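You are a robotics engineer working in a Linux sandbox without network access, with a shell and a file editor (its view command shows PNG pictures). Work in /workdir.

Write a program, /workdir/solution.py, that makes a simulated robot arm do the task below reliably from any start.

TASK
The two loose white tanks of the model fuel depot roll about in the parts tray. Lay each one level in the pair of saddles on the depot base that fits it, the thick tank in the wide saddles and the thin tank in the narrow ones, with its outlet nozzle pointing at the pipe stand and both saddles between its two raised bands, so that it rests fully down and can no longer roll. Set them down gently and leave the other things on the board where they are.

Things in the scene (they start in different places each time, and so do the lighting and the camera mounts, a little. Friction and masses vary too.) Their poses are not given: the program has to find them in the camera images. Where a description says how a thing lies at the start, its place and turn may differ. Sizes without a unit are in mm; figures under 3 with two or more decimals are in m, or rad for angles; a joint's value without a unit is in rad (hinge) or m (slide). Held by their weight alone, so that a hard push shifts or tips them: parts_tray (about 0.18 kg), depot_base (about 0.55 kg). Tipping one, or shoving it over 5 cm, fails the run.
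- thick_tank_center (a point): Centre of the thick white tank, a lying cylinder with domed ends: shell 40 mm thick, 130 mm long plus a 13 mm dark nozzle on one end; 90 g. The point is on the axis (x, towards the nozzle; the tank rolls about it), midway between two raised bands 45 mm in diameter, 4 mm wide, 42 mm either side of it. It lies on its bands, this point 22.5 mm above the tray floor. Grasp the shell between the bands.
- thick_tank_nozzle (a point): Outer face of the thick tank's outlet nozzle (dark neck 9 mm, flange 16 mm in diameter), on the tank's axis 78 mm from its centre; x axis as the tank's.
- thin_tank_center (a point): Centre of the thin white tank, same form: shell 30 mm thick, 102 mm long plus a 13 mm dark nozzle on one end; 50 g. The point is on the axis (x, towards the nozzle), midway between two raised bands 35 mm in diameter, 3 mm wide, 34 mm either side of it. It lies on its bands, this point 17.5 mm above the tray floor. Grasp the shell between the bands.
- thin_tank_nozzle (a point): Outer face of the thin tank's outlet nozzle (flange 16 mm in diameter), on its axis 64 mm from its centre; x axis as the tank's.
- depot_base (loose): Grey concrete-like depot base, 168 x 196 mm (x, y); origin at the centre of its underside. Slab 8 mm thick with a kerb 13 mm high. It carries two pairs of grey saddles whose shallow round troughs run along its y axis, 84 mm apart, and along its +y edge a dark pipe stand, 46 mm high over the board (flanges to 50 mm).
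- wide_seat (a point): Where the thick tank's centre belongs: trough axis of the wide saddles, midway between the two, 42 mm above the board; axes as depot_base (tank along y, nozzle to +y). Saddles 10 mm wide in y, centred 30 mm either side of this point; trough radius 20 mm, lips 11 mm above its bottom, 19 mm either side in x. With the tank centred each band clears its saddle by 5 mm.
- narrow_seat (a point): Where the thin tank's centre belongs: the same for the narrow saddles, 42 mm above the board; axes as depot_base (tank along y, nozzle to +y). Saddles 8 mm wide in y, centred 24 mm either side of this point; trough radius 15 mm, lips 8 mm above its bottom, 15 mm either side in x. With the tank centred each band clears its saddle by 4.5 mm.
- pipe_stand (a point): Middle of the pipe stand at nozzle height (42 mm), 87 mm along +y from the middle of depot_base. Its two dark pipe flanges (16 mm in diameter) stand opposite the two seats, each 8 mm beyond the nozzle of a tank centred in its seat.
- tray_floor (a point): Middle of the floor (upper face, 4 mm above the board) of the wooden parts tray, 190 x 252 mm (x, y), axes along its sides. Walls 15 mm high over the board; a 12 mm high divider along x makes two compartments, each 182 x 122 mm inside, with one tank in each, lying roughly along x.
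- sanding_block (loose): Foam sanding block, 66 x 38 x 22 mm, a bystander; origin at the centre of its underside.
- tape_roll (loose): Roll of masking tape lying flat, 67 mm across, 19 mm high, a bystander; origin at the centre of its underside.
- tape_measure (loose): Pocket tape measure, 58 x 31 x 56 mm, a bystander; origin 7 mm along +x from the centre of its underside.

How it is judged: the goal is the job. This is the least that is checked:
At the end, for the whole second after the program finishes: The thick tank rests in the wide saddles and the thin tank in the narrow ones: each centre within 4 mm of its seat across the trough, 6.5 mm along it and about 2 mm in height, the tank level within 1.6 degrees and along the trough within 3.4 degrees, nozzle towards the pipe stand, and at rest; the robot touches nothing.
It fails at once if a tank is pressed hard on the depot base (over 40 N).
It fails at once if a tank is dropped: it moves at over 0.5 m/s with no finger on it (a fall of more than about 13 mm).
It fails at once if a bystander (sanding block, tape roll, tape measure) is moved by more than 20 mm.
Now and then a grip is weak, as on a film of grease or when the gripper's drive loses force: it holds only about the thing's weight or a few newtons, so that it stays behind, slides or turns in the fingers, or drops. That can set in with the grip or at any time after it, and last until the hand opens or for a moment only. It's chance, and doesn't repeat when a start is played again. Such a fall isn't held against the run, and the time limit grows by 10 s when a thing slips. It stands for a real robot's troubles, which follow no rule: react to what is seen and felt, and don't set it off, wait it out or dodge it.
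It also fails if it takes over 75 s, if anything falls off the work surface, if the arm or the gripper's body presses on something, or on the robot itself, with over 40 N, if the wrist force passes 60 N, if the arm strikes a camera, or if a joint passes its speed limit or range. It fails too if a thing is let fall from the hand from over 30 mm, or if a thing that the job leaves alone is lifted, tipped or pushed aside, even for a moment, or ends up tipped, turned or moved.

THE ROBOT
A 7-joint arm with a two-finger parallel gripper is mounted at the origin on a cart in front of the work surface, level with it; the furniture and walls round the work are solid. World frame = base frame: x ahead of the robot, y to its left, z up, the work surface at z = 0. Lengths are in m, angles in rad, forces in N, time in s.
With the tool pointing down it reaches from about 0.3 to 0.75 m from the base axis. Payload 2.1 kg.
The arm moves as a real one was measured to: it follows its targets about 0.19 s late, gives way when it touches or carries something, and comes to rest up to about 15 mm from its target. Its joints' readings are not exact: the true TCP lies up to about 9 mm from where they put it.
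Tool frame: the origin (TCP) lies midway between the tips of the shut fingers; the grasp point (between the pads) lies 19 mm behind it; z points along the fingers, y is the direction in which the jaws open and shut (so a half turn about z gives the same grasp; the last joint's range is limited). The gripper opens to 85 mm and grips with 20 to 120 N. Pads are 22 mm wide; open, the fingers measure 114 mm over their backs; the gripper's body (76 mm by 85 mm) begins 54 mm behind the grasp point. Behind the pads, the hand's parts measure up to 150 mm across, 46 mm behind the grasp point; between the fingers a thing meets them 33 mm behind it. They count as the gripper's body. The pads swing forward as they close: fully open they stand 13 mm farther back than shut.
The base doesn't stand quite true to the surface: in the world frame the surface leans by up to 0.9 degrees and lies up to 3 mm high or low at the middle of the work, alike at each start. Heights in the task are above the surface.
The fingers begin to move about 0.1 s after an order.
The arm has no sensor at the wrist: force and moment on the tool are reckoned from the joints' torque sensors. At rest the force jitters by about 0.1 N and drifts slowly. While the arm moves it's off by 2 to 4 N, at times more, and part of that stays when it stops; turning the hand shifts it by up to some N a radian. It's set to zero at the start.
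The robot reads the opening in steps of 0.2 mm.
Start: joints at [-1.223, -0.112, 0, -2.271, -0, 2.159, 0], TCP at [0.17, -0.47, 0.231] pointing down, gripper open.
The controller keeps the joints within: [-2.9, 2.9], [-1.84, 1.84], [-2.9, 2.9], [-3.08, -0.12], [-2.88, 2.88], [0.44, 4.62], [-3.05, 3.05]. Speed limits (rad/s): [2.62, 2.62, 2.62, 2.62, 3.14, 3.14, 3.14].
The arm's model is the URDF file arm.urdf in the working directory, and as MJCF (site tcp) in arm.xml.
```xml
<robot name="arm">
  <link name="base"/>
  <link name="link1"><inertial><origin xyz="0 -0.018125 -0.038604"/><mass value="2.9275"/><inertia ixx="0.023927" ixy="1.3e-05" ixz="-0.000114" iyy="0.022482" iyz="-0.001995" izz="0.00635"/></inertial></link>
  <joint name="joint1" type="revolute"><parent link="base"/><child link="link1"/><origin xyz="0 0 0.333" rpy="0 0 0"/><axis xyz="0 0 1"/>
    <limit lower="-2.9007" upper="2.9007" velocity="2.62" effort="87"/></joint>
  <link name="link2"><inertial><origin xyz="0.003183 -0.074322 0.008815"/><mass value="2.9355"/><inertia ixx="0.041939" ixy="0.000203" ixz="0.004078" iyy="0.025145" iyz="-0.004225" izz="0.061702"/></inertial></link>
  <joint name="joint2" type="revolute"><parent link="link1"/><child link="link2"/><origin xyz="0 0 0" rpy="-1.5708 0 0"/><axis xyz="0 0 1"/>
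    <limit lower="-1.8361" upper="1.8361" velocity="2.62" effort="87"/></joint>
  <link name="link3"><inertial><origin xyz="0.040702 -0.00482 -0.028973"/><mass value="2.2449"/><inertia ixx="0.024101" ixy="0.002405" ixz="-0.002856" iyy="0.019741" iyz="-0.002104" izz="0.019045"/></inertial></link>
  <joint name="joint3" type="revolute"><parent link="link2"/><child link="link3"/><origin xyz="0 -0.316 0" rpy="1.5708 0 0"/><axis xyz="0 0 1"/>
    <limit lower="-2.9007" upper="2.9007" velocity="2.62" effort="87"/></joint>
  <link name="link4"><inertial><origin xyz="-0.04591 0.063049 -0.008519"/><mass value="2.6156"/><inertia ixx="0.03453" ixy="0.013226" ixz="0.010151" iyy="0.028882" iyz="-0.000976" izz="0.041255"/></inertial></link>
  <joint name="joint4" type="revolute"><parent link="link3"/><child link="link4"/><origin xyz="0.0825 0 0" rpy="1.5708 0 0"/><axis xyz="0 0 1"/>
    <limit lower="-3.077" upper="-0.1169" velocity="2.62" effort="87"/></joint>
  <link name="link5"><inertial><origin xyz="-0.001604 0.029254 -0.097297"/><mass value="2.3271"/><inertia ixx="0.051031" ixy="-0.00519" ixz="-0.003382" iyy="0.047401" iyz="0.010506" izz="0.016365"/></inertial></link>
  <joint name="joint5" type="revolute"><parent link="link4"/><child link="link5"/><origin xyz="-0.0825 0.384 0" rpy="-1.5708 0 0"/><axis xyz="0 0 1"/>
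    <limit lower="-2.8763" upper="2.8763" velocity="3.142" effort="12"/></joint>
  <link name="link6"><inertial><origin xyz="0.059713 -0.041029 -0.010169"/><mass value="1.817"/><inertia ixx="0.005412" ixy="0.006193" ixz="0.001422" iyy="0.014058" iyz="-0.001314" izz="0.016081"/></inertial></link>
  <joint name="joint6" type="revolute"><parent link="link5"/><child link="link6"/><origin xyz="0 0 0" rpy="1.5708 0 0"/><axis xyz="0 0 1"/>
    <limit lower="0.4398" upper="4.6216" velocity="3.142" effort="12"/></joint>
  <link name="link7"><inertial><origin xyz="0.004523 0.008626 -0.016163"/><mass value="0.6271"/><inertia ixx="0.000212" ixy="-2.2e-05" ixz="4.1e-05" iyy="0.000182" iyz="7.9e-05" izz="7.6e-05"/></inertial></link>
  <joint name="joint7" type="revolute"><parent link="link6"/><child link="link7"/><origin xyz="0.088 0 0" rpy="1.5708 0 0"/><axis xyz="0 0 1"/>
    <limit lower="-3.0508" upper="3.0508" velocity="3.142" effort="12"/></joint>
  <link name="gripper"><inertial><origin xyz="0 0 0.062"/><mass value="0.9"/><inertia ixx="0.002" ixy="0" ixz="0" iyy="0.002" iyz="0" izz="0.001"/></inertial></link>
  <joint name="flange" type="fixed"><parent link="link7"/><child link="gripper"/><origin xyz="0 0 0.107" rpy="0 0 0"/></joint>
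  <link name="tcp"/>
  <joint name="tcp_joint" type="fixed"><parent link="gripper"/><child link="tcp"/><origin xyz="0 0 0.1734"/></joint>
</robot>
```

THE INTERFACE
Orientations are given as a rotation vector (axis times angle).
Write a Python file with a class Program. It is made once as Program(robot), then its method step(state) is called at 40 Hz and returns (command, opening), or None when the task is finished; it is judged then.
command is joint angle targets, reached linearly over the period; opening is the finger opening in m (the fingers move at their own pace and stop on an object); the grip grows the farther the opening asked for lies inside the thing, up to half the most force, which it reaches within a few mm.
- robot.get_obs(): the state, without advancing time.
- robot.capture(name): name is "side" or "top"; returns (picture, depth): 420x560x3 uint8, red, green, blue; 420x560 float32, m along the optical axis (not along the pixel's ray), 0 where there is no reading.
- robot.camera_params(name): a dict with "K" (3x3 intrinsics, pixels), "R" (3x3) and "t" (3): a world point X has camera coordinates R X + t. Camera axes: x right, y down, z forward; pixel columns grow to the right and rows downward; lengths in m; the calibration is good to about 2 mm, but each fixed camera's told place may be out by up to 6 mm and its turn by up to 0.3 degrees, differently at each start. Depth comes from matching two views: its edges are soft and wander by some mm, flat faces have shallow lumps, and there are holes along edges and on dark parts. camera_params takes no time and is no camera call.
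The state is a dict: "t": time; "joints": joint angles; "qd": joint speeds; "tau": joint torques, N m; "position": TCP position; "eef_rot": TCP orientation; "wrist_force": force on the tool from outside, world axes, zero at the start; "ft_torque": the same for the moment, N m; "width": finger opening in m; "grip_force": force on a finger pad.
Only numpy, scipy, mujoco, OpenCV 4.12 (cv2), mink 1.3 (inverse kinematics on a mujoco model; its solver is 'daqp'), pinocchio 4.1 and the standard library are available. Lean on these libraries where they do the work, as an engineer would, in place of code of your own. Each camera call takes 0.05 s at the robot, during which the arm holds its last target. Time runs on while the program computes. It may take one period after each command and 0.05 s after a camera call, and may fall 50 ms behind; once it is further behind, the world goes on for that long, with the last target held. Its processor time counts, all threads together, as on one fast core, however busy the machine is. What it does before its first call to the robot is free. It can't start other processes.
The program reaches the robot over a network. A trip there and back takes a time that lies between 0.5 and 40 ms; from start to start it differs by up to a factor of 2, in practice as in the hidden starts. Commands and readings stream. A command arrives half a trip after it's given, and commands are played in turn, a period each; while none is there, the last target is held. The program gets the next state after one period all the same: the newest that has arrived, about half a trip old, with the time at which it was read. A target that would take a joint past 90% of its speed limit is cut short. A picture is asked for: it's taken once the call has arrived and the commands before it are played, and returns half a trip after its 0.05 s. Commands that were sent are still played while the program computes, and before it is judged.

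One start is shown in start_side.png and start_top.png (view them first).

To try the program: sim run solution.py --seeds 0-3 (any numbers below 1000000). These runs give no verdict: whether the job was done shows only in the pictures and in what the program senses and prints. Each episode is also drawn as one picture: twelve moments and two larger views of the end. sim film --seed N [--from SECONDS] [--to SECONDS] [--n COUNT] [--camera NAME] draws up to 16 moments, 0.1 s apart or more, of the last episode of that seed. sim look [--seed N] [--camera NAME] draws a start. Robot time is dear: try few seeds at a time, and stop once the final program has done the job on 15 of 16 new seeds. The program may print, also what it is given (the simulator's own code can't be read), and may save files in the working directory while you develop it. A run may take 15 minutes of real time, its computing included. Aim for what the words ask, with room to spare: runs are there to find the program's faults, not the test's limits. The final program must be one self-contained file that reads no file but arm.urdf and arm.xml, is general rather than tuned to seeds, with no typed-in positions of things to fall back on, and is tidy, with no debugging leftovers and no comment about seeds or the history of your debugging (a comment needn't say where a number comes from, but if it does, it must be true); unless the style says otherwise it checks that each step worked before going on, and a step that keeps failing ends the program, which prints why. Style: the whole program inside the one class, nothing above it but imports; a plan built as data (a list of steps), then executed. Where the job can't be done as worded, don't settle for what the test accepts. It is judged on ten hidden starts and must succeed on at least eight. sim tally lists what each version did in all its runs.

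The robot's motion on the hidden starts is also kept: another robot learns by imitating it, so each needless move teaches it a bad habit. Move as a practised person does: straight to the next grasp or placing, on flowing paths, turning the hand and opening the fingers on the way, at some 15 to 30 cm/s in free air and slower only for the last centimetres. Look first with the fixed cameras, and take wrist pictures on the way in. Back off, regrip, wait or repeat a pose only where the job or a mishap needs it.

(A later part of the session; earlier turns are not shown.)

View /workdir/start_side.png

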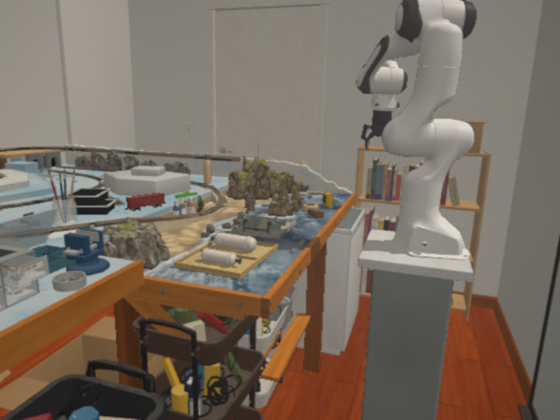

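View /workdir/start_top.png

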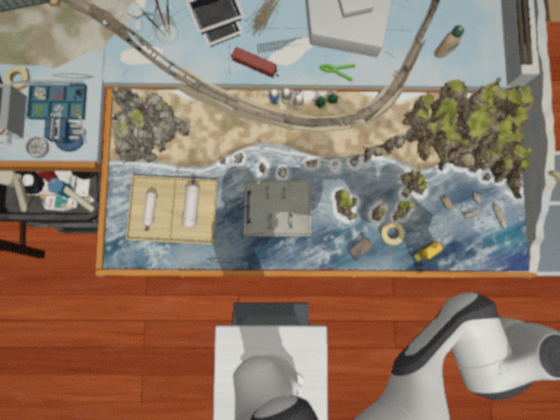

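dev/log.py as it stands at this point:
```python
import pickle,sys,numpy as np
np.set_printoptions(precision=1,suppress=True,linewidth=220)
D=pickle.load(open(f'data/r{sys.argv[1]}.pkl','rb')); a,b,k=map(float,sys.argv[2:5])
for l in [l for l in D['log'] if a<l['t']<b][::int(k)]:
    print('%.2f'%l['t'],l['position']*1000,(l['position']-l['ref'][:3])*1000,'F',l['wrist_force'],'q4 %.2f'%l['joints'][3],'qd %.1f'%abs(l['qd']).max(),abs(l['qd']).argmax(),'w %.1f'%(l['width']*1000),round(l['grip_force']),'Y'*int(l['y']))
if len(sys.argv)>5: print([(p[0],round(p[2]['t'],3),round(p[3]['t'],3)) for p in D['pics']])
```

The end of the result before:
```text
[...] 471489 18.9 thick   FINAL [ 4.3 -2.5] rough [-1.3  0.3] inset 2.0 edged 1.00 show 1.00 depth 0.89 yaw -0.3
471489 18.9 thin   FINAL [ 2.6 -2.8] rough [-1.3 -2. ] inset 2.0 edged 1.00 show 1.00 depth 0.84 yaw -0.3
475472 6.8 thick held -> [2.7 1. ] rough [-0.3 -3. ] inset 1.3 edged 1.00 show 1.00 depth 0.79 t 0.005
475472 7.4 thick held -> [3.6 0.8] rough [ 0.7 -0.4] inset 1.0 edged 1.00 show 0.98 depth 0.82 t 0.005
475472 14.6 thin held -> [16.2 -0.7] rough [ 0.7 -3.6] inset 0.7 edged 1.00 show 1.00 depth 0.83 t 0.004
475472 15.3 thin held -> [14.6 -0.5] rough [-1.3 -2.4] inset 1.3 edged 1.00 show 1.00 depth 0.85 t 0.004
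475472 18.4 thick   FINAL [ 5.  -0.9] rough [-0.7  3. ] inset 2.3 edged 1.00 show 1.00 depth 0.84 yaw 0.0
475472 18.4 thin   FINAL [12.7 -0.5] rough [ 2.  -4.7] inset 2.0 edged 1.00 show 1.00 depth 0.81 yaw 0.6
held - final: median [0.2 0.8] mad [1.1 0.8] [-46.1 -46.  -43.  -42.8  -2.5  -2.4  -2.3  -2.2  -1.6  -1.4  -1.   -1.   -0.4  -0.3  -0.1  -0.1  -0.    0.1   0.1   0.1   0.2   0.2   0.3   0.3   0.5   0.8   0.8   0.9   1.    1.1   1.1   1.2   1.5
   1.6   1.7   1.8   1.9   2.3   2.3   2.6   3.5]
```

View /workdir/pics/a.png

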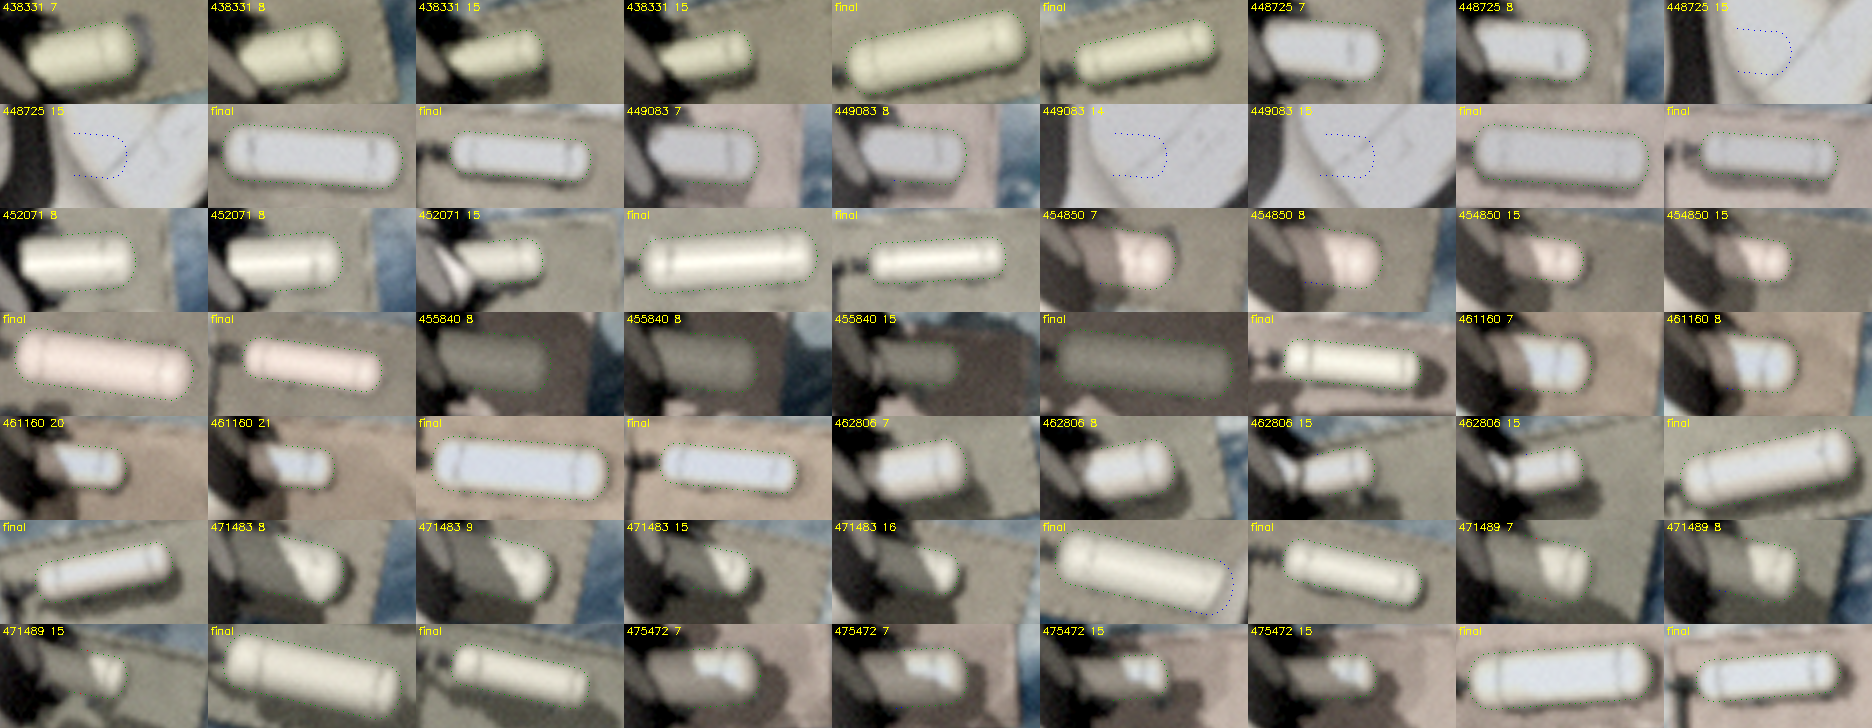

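```bash
cd /workdir; python dev/log.py 461160 12.2 13.6 2; python dev/log.py 452071 7.7 9.8 2
```

```text
12.21 [502.9 -60.6  10.4] [-0.   0.4 -0.2] F [-1.  -1.5 -0.6] q4 -2.53 qd 0.1 1 w 60.4 0 
12.26 [502.8 -60.5   9.7] [-0.1  0.4 -0.1] F [-1.2 -1.5 -0.5] q4 -2.53 qd 0.0 4 w 60.4 0 
12.31 [502.8 -60.5   9.6] [-0.2  0.5  0.1] F [-1.  -1.8 -0. ] q4 -2.53 qd 0.0 5 w 60.4 0 
12.36 [502.8 -60.5   9.7] [-0.1  0.5  0.1] F [-1.6 -1.4 -0.7] q4 -2.53 qd 0.0 2 w 60.4 0 
12.41 [502.8 -60.5   9.7] [-0.1  0.5  0.1] F [-1.3 -1.6 -0.5] q4 -2.53 qd 0.0 1 w 54.8 0 
12.46 [502.7 -60.5   9.6] [-0.2  0.5  0.1] F [-1.  -1.7 -0.1] q4 -2.53 qd 0.0 1 w 47.3 0 
12.51 [502.8 -60.5   9.7] [-0.1  0.5  0.1] F [-1.4 -1.5 -0.6] q4 -2.53 qd 0.0 5 w 39.9 0 
12.56 [502.7 -60.5   9.7] [-0.2  0.5  0.1] F [-1.6 -1.6 -0.6] q4 -2.53 qd 0.0 1 w 32.2 0 
12.61 [502.9 -60.5   9.9] [0.  0.4 0.3] F [-1.1 -1.4  0.7] q4 -2.53 qd 0.0 1 w 28.0 59 
12.66 [503.  -60.6   9.9] [0.1 0.4 0.3] F [-1.2 -1.7  0.5] q4 -2.53 qd 0.0 3 w 28.0 59 
12.71 [503.  -60.6   9.9] [0.  0.4 0.3] F [-1.3 -1.7  0.4] q4 -2.53 qd 0.0 2 w 28.0 59 
12.76 [503.  -60.6   9.9] [0.1 0.4 0.3] F [-1.1 -1.7  0.5] q4 -2.53 qd 0.0 1 w 28.0 59 
12.81 [503.  -60.6   9.9] [0.1 0.4 0.3] F [-1.2 -1.7  0.2] q4 -2.53 qd 0.0 5 w 28.0 59 
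12.86 [503.1 -60.6  10.4] [0.2 0.4 0.2] F [-1.3 -1.6 -1.6] q4 -2.53 qd 0.1 1 w 29.3 14 
12.91 [503.1 -60.9  12. ] [ 0.1  0.1 -0.2] F [-1.1 -1.5 -2.6] q4 -2.53 qd 0.1 1 w 29.8 6 
12.96 [502.8 -61.4  15.4] [-0.1 -0.4 -0.7] F [-0.8 -1.9 -2.9] q4 -2.53 qd 0.3 1 w 29.8 5 
13.01 [502.5 -61.8  20.9] [-0.4 -0.8 -1.1] F [-1.4 -1.9 -2.8] q4 -2.53 qd 0.4 1 w 29.8 5 
13.06 [502.4 -62.   28.8] [-0.5 -1.  -1.4] F [-1.5 -1.7 -2.5] q4 -2.54 qd 0.5 1 w 28.9 0 
13.11 [502.6 -62.   38.6] [-0.3 -0.8 -2.6] F [-1.7 -2.1 -2.7] q4 -2.54 qd 0.6 1 w 21.0 0 
13.16 [502.8 -61.8  49.7] [-0.1 -0.7 -1.2] F [-1.8 -2.3 -2.1] q4 -2.54 qd 0.6 1 w 16.2 0 
13.21 [503.2 -61.4  61.4] [ 0.2 -0.5 -0.4] F [-0.9 -2.3 -1.3] q4 -2.55 qd 0.6 1 w 16.0 0 
13.26 [503.4 -61.   72.5] [ 0.5 -0.2  0.2] F [-1.5 -2.2 -0.6] q4 -2.55 qd 0.6 1 w 21.9 0 
13.31 [503.5 -60.6  81.9] [0.6 0.1 0.7] F [-0.4 -2.3  0.2] q4 -2.55 qd 0.4 1 w 29.3 0 
13.36 [503.4 -60.4  88.7] [0.5 0.2 1.2] F [-0.5 -2.1  0.3] q4 -2.55 qd 0.3 1 w 36.8 0 
13.41 [503.3 -60.4  92.6] [0.4 0.1 1.5] F [-1.2 -2.5 -0. ] q4 -2.55 qd 0.1 1 w 44.2 0 
13.46 [503.3 -60.5  94. ] [ 0.3 -0.   1.7] F [-1.1 -2.2 -0.8] q4 -2.55 qd 0.0 1 w 48.0 0 
13.51 [503.2 -60.5  93.9] [ 0.3 -0.   1.4] F [-1.4 -2.6 -1.8] q4 -2.55 qd 0.0 1 w 48.0 0 
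13.56 [503.1 -60.5  93.7] [ 0.2 -0.   1.1] F [-1.2 -2.6 -2.3] q4 -2.55 qd 0.0 0 w 48.0 0 
7.72 [436.4 -26.6  71. ] [-0.8  0.9  0.1] F [-1.2 -1.8 -1.3] q4 -2.55 qd 0.1 1 w 38.3 60 
7.88 [436.2 -26.7  66.6] [-1.   0.8  0.4] F [-1.2 -1.8 -1.4] q4 -2.55 qd 0.0 1 w 38.3 60 
7.93 [436.3 -26.9  66.1] [-1.1  1.   1. ] F [-1.2 -1.9 -1.3] q4 -2.55 qd 0.0 1 w 38.3 60 
7.98 [436.5 -27.1  65.6] [-1.   1.3  1.9] F [-1.7 -1.3 -0.7] q4 -2.55 qd 0.1 4 w 38.3 60 
8.03 [437.3 -27.8  64.3] [-0.6  1.4  2.5] F [-1.5 -1.5 -0.4] q4 -2.55 qd 0.2 4 w 38.3 60 
8.08 [438.  -28.9  62. ] [-0.2  1.1  2.4] F [-1.5 -1.7 -0.6] q4 -2.55 qd 0.2 4 w 38.3 60 
8.13 [438.5 -29.9  59.1] [-0.   0.7  2. ] F [-1.8 -2.3 -1. ] q4 -2.55 qd 0.2 1 w 38.3 60 
8.18 [438.5 -30.7  55.8] [-0.1  0.2  1.2] F [-1.5 -2.4 -1.6] q4 -2.55 qd 0.2 1 w 38.3 60 
8.23 [438.4 -31.2  52.5] [-0.2 -0.2  0.3] F [-1.6 -2.2 -1.9] q4 -2.54 qd 0.2 1 w 38.3 60 
8.28 [438.2 -31.4  49.5] [-0.4 -0.4 -0.5] F [-1.5 -2.  -1.9] q4 -2.54 qd 0.2 1 w 38.3 60 
8.33 [438.2 -31.3  47.1] [-0.4 -0.3 -0.9] F [-1.4 -2.6 -2. ] q4 -2.54 qd 0.1 1 w 38.3 60 
8.43 [438.3 -30.9  44.3] [-0.3  0.1 -1. ] F [-1.4 -2.4 -1.8] q4 -2.54 qd 0.1 6 w 38.3 60 
8.48 [438.3 -30.7  43.9] [-0.3  0.2 -0.8] F [-1.7 -2.3 -1.9] q4 -2.54 qd 0.0 6 w 38.3 60 
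8.53 [438.4 -30.8  43.9] [-0.3  0.2 -0.4] F [-1.5 -2.3 -1.5] q4 -2.54 qd 0.0 6 w 38.3 60 
8.58 [438.4 -30.8  43.9] [-0.3  0.1 -0.2] F [-1.7 -2.3 -1.8] q4 -2.54 qd 0.0 4 w 38.3 60 
8.63 [438.3 -30.8  43.8] [-0.4 -0.1 -0.1] F [-1.6 -2.2 -1.6] q4 -2.54 qd 0.0 1 w 38.3 60 
8.68 [438.3 -30.8  43.5] [-0.5 -0.2  0.3] F [-1.7 -2.2 -1.4] q4 -2.54 qd 0.0 6 w 38.3 60 
8.73 [438.5 -30.6  42.8] [-0.4 -0.3  0.5] F [-1.8 -2.  -1.5] q4 -2.54 qd 0.1 6 w 38.3 60 
8.78 [438.8 -30.4  41.8] [-0.2 -0.1  0.7] F [-1.8 -1.9 -1.5] q4 -2.54 qd 0.1 6 w 38.3 60 
8.83 [439.1 -30.2  40.8] [0.1 0.1 0.7] F [-1.8 -1.9 -1.5] q4 -2.53 qd 0.1 6 w 38.3 60 
8.88 [439.1 -29.9  39.6] [0.1 0.3 0.6] F [-1.8 -2.  -1.6] q4 -2.53 qd 0.1 1 w 38.3 60 
8.93 [439.1 -29.7  38.3] [0.1 0.5 0.4] F [-1.7 -1.7 -1.6] q4 -2.53 qd 0.1 1 w 38.3 60 
8.98 [439.  -29.6  37. ] [-0.   0.7  0.2] F [-1.4 -1.7 -1.6] q4 -2.53 qd 0.1 1 w 38.3 60 
9.03 [438.8 -29.5  35.7] [-0.2  0.8  0. ] F [-1.5 -1.5 -1.7] q4 -2.53 qd 0.1 1 w 38.3 60 
9.08 [438.7 -29.5  34.5] [-0.3  0.8 -0.1] F [-1.6 -1.2 -1.7] q4 -2.53 qd 0.1 1 w 38.3 60 
9.13 [438.7 -29.6  33.3] [-0.3  0.7 -0.2] F [-1.6 -1.6 -1.6] q4 -2.53 qd 0.1 1 w 38.3 60 
9.18 [438.8 -29.7  32.2] [-0.2  0.5 -0.2] F [-1.8 -1.6 -1.7] q4 -2.53 qd 0.1 1 w 38.3 60 
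9.23 [438.9 -29.9  31.2] [-0.1  0.3 -0.1] F [-2.  -1.6 -1.4] q4 -2.53 qd 0.1 1 w 38.3 60 
9.28 [438.9 -30.1  30.2] [-0.1  0.1  0. ] F [-2.  -1.6 -1.4] q4 -2.53 qd 0.1 1 w 38.3 60 
9.33 [439.  -30.2  29.2] [0.1 0.  0.1] F [-2.2 -1.5 -1.4] q4 -2.53 qd 0.1 1 w 38.3 60 
9.38 [439.1 -30.1  28.2] [0.1 0.1 0.2] F [-2.3 -1.5 -1.6] q4 -2.53 qd 0.1 1 w 38.3 60 
9.43 [439.1 -30.   27.1] [0.1 0.2 0.3] F [-2.7 -1.4 -0.5] q4 -2.52 qd 0.1 6 w 38.3 60 
9.48 [439.2 -30.   26.8] [ 0.  0. -0.] F [-7.6 -0.7  6.9] q4 -2.52 qd 0.0 4 w 38.3 61 
9.53 [439.3 -30.1  26.9] [ 0.2 -0.1  0. ] F [-6.6  0.1  5.2] q4 -2.52 qd 0.0 4 w 38.3 61 
9.58 [439.3 -30.1  26.9] [ 0.2 -0.1  0.1] F [-1.6 -1.6 -1. ] q4 -2.52 qd 0.0 4 w 40.7 0 
9.63 [439.3 -30.1  26.9] [ 0.2 -0.1  0.1] F [-2.5 -1.3 -0.7] q4 -2.52 qd 0.0 3 w 48.0 0 
9.68 [439.3 -30.1  26.9] [ 0.2 -0.1  0.1] F [-2.1 -1.3 -0.8] q4 -2.52 qd 0.0 5 w 55.2 0 
9.73 [439.3 -30.1  26.9] [ 0.2 -0.1  0.1] F [-2.2 -1.7 -0.8] q4 -2.52 qd 0.0 5 w 57.8 0 
9.78 [439.3 -30.1  26.9] [ 0.2 -0.1  0.1] F [-2.3 -1.4 -1. ] q4 -2.52 qd 0.0 4 w 58.0 0
```

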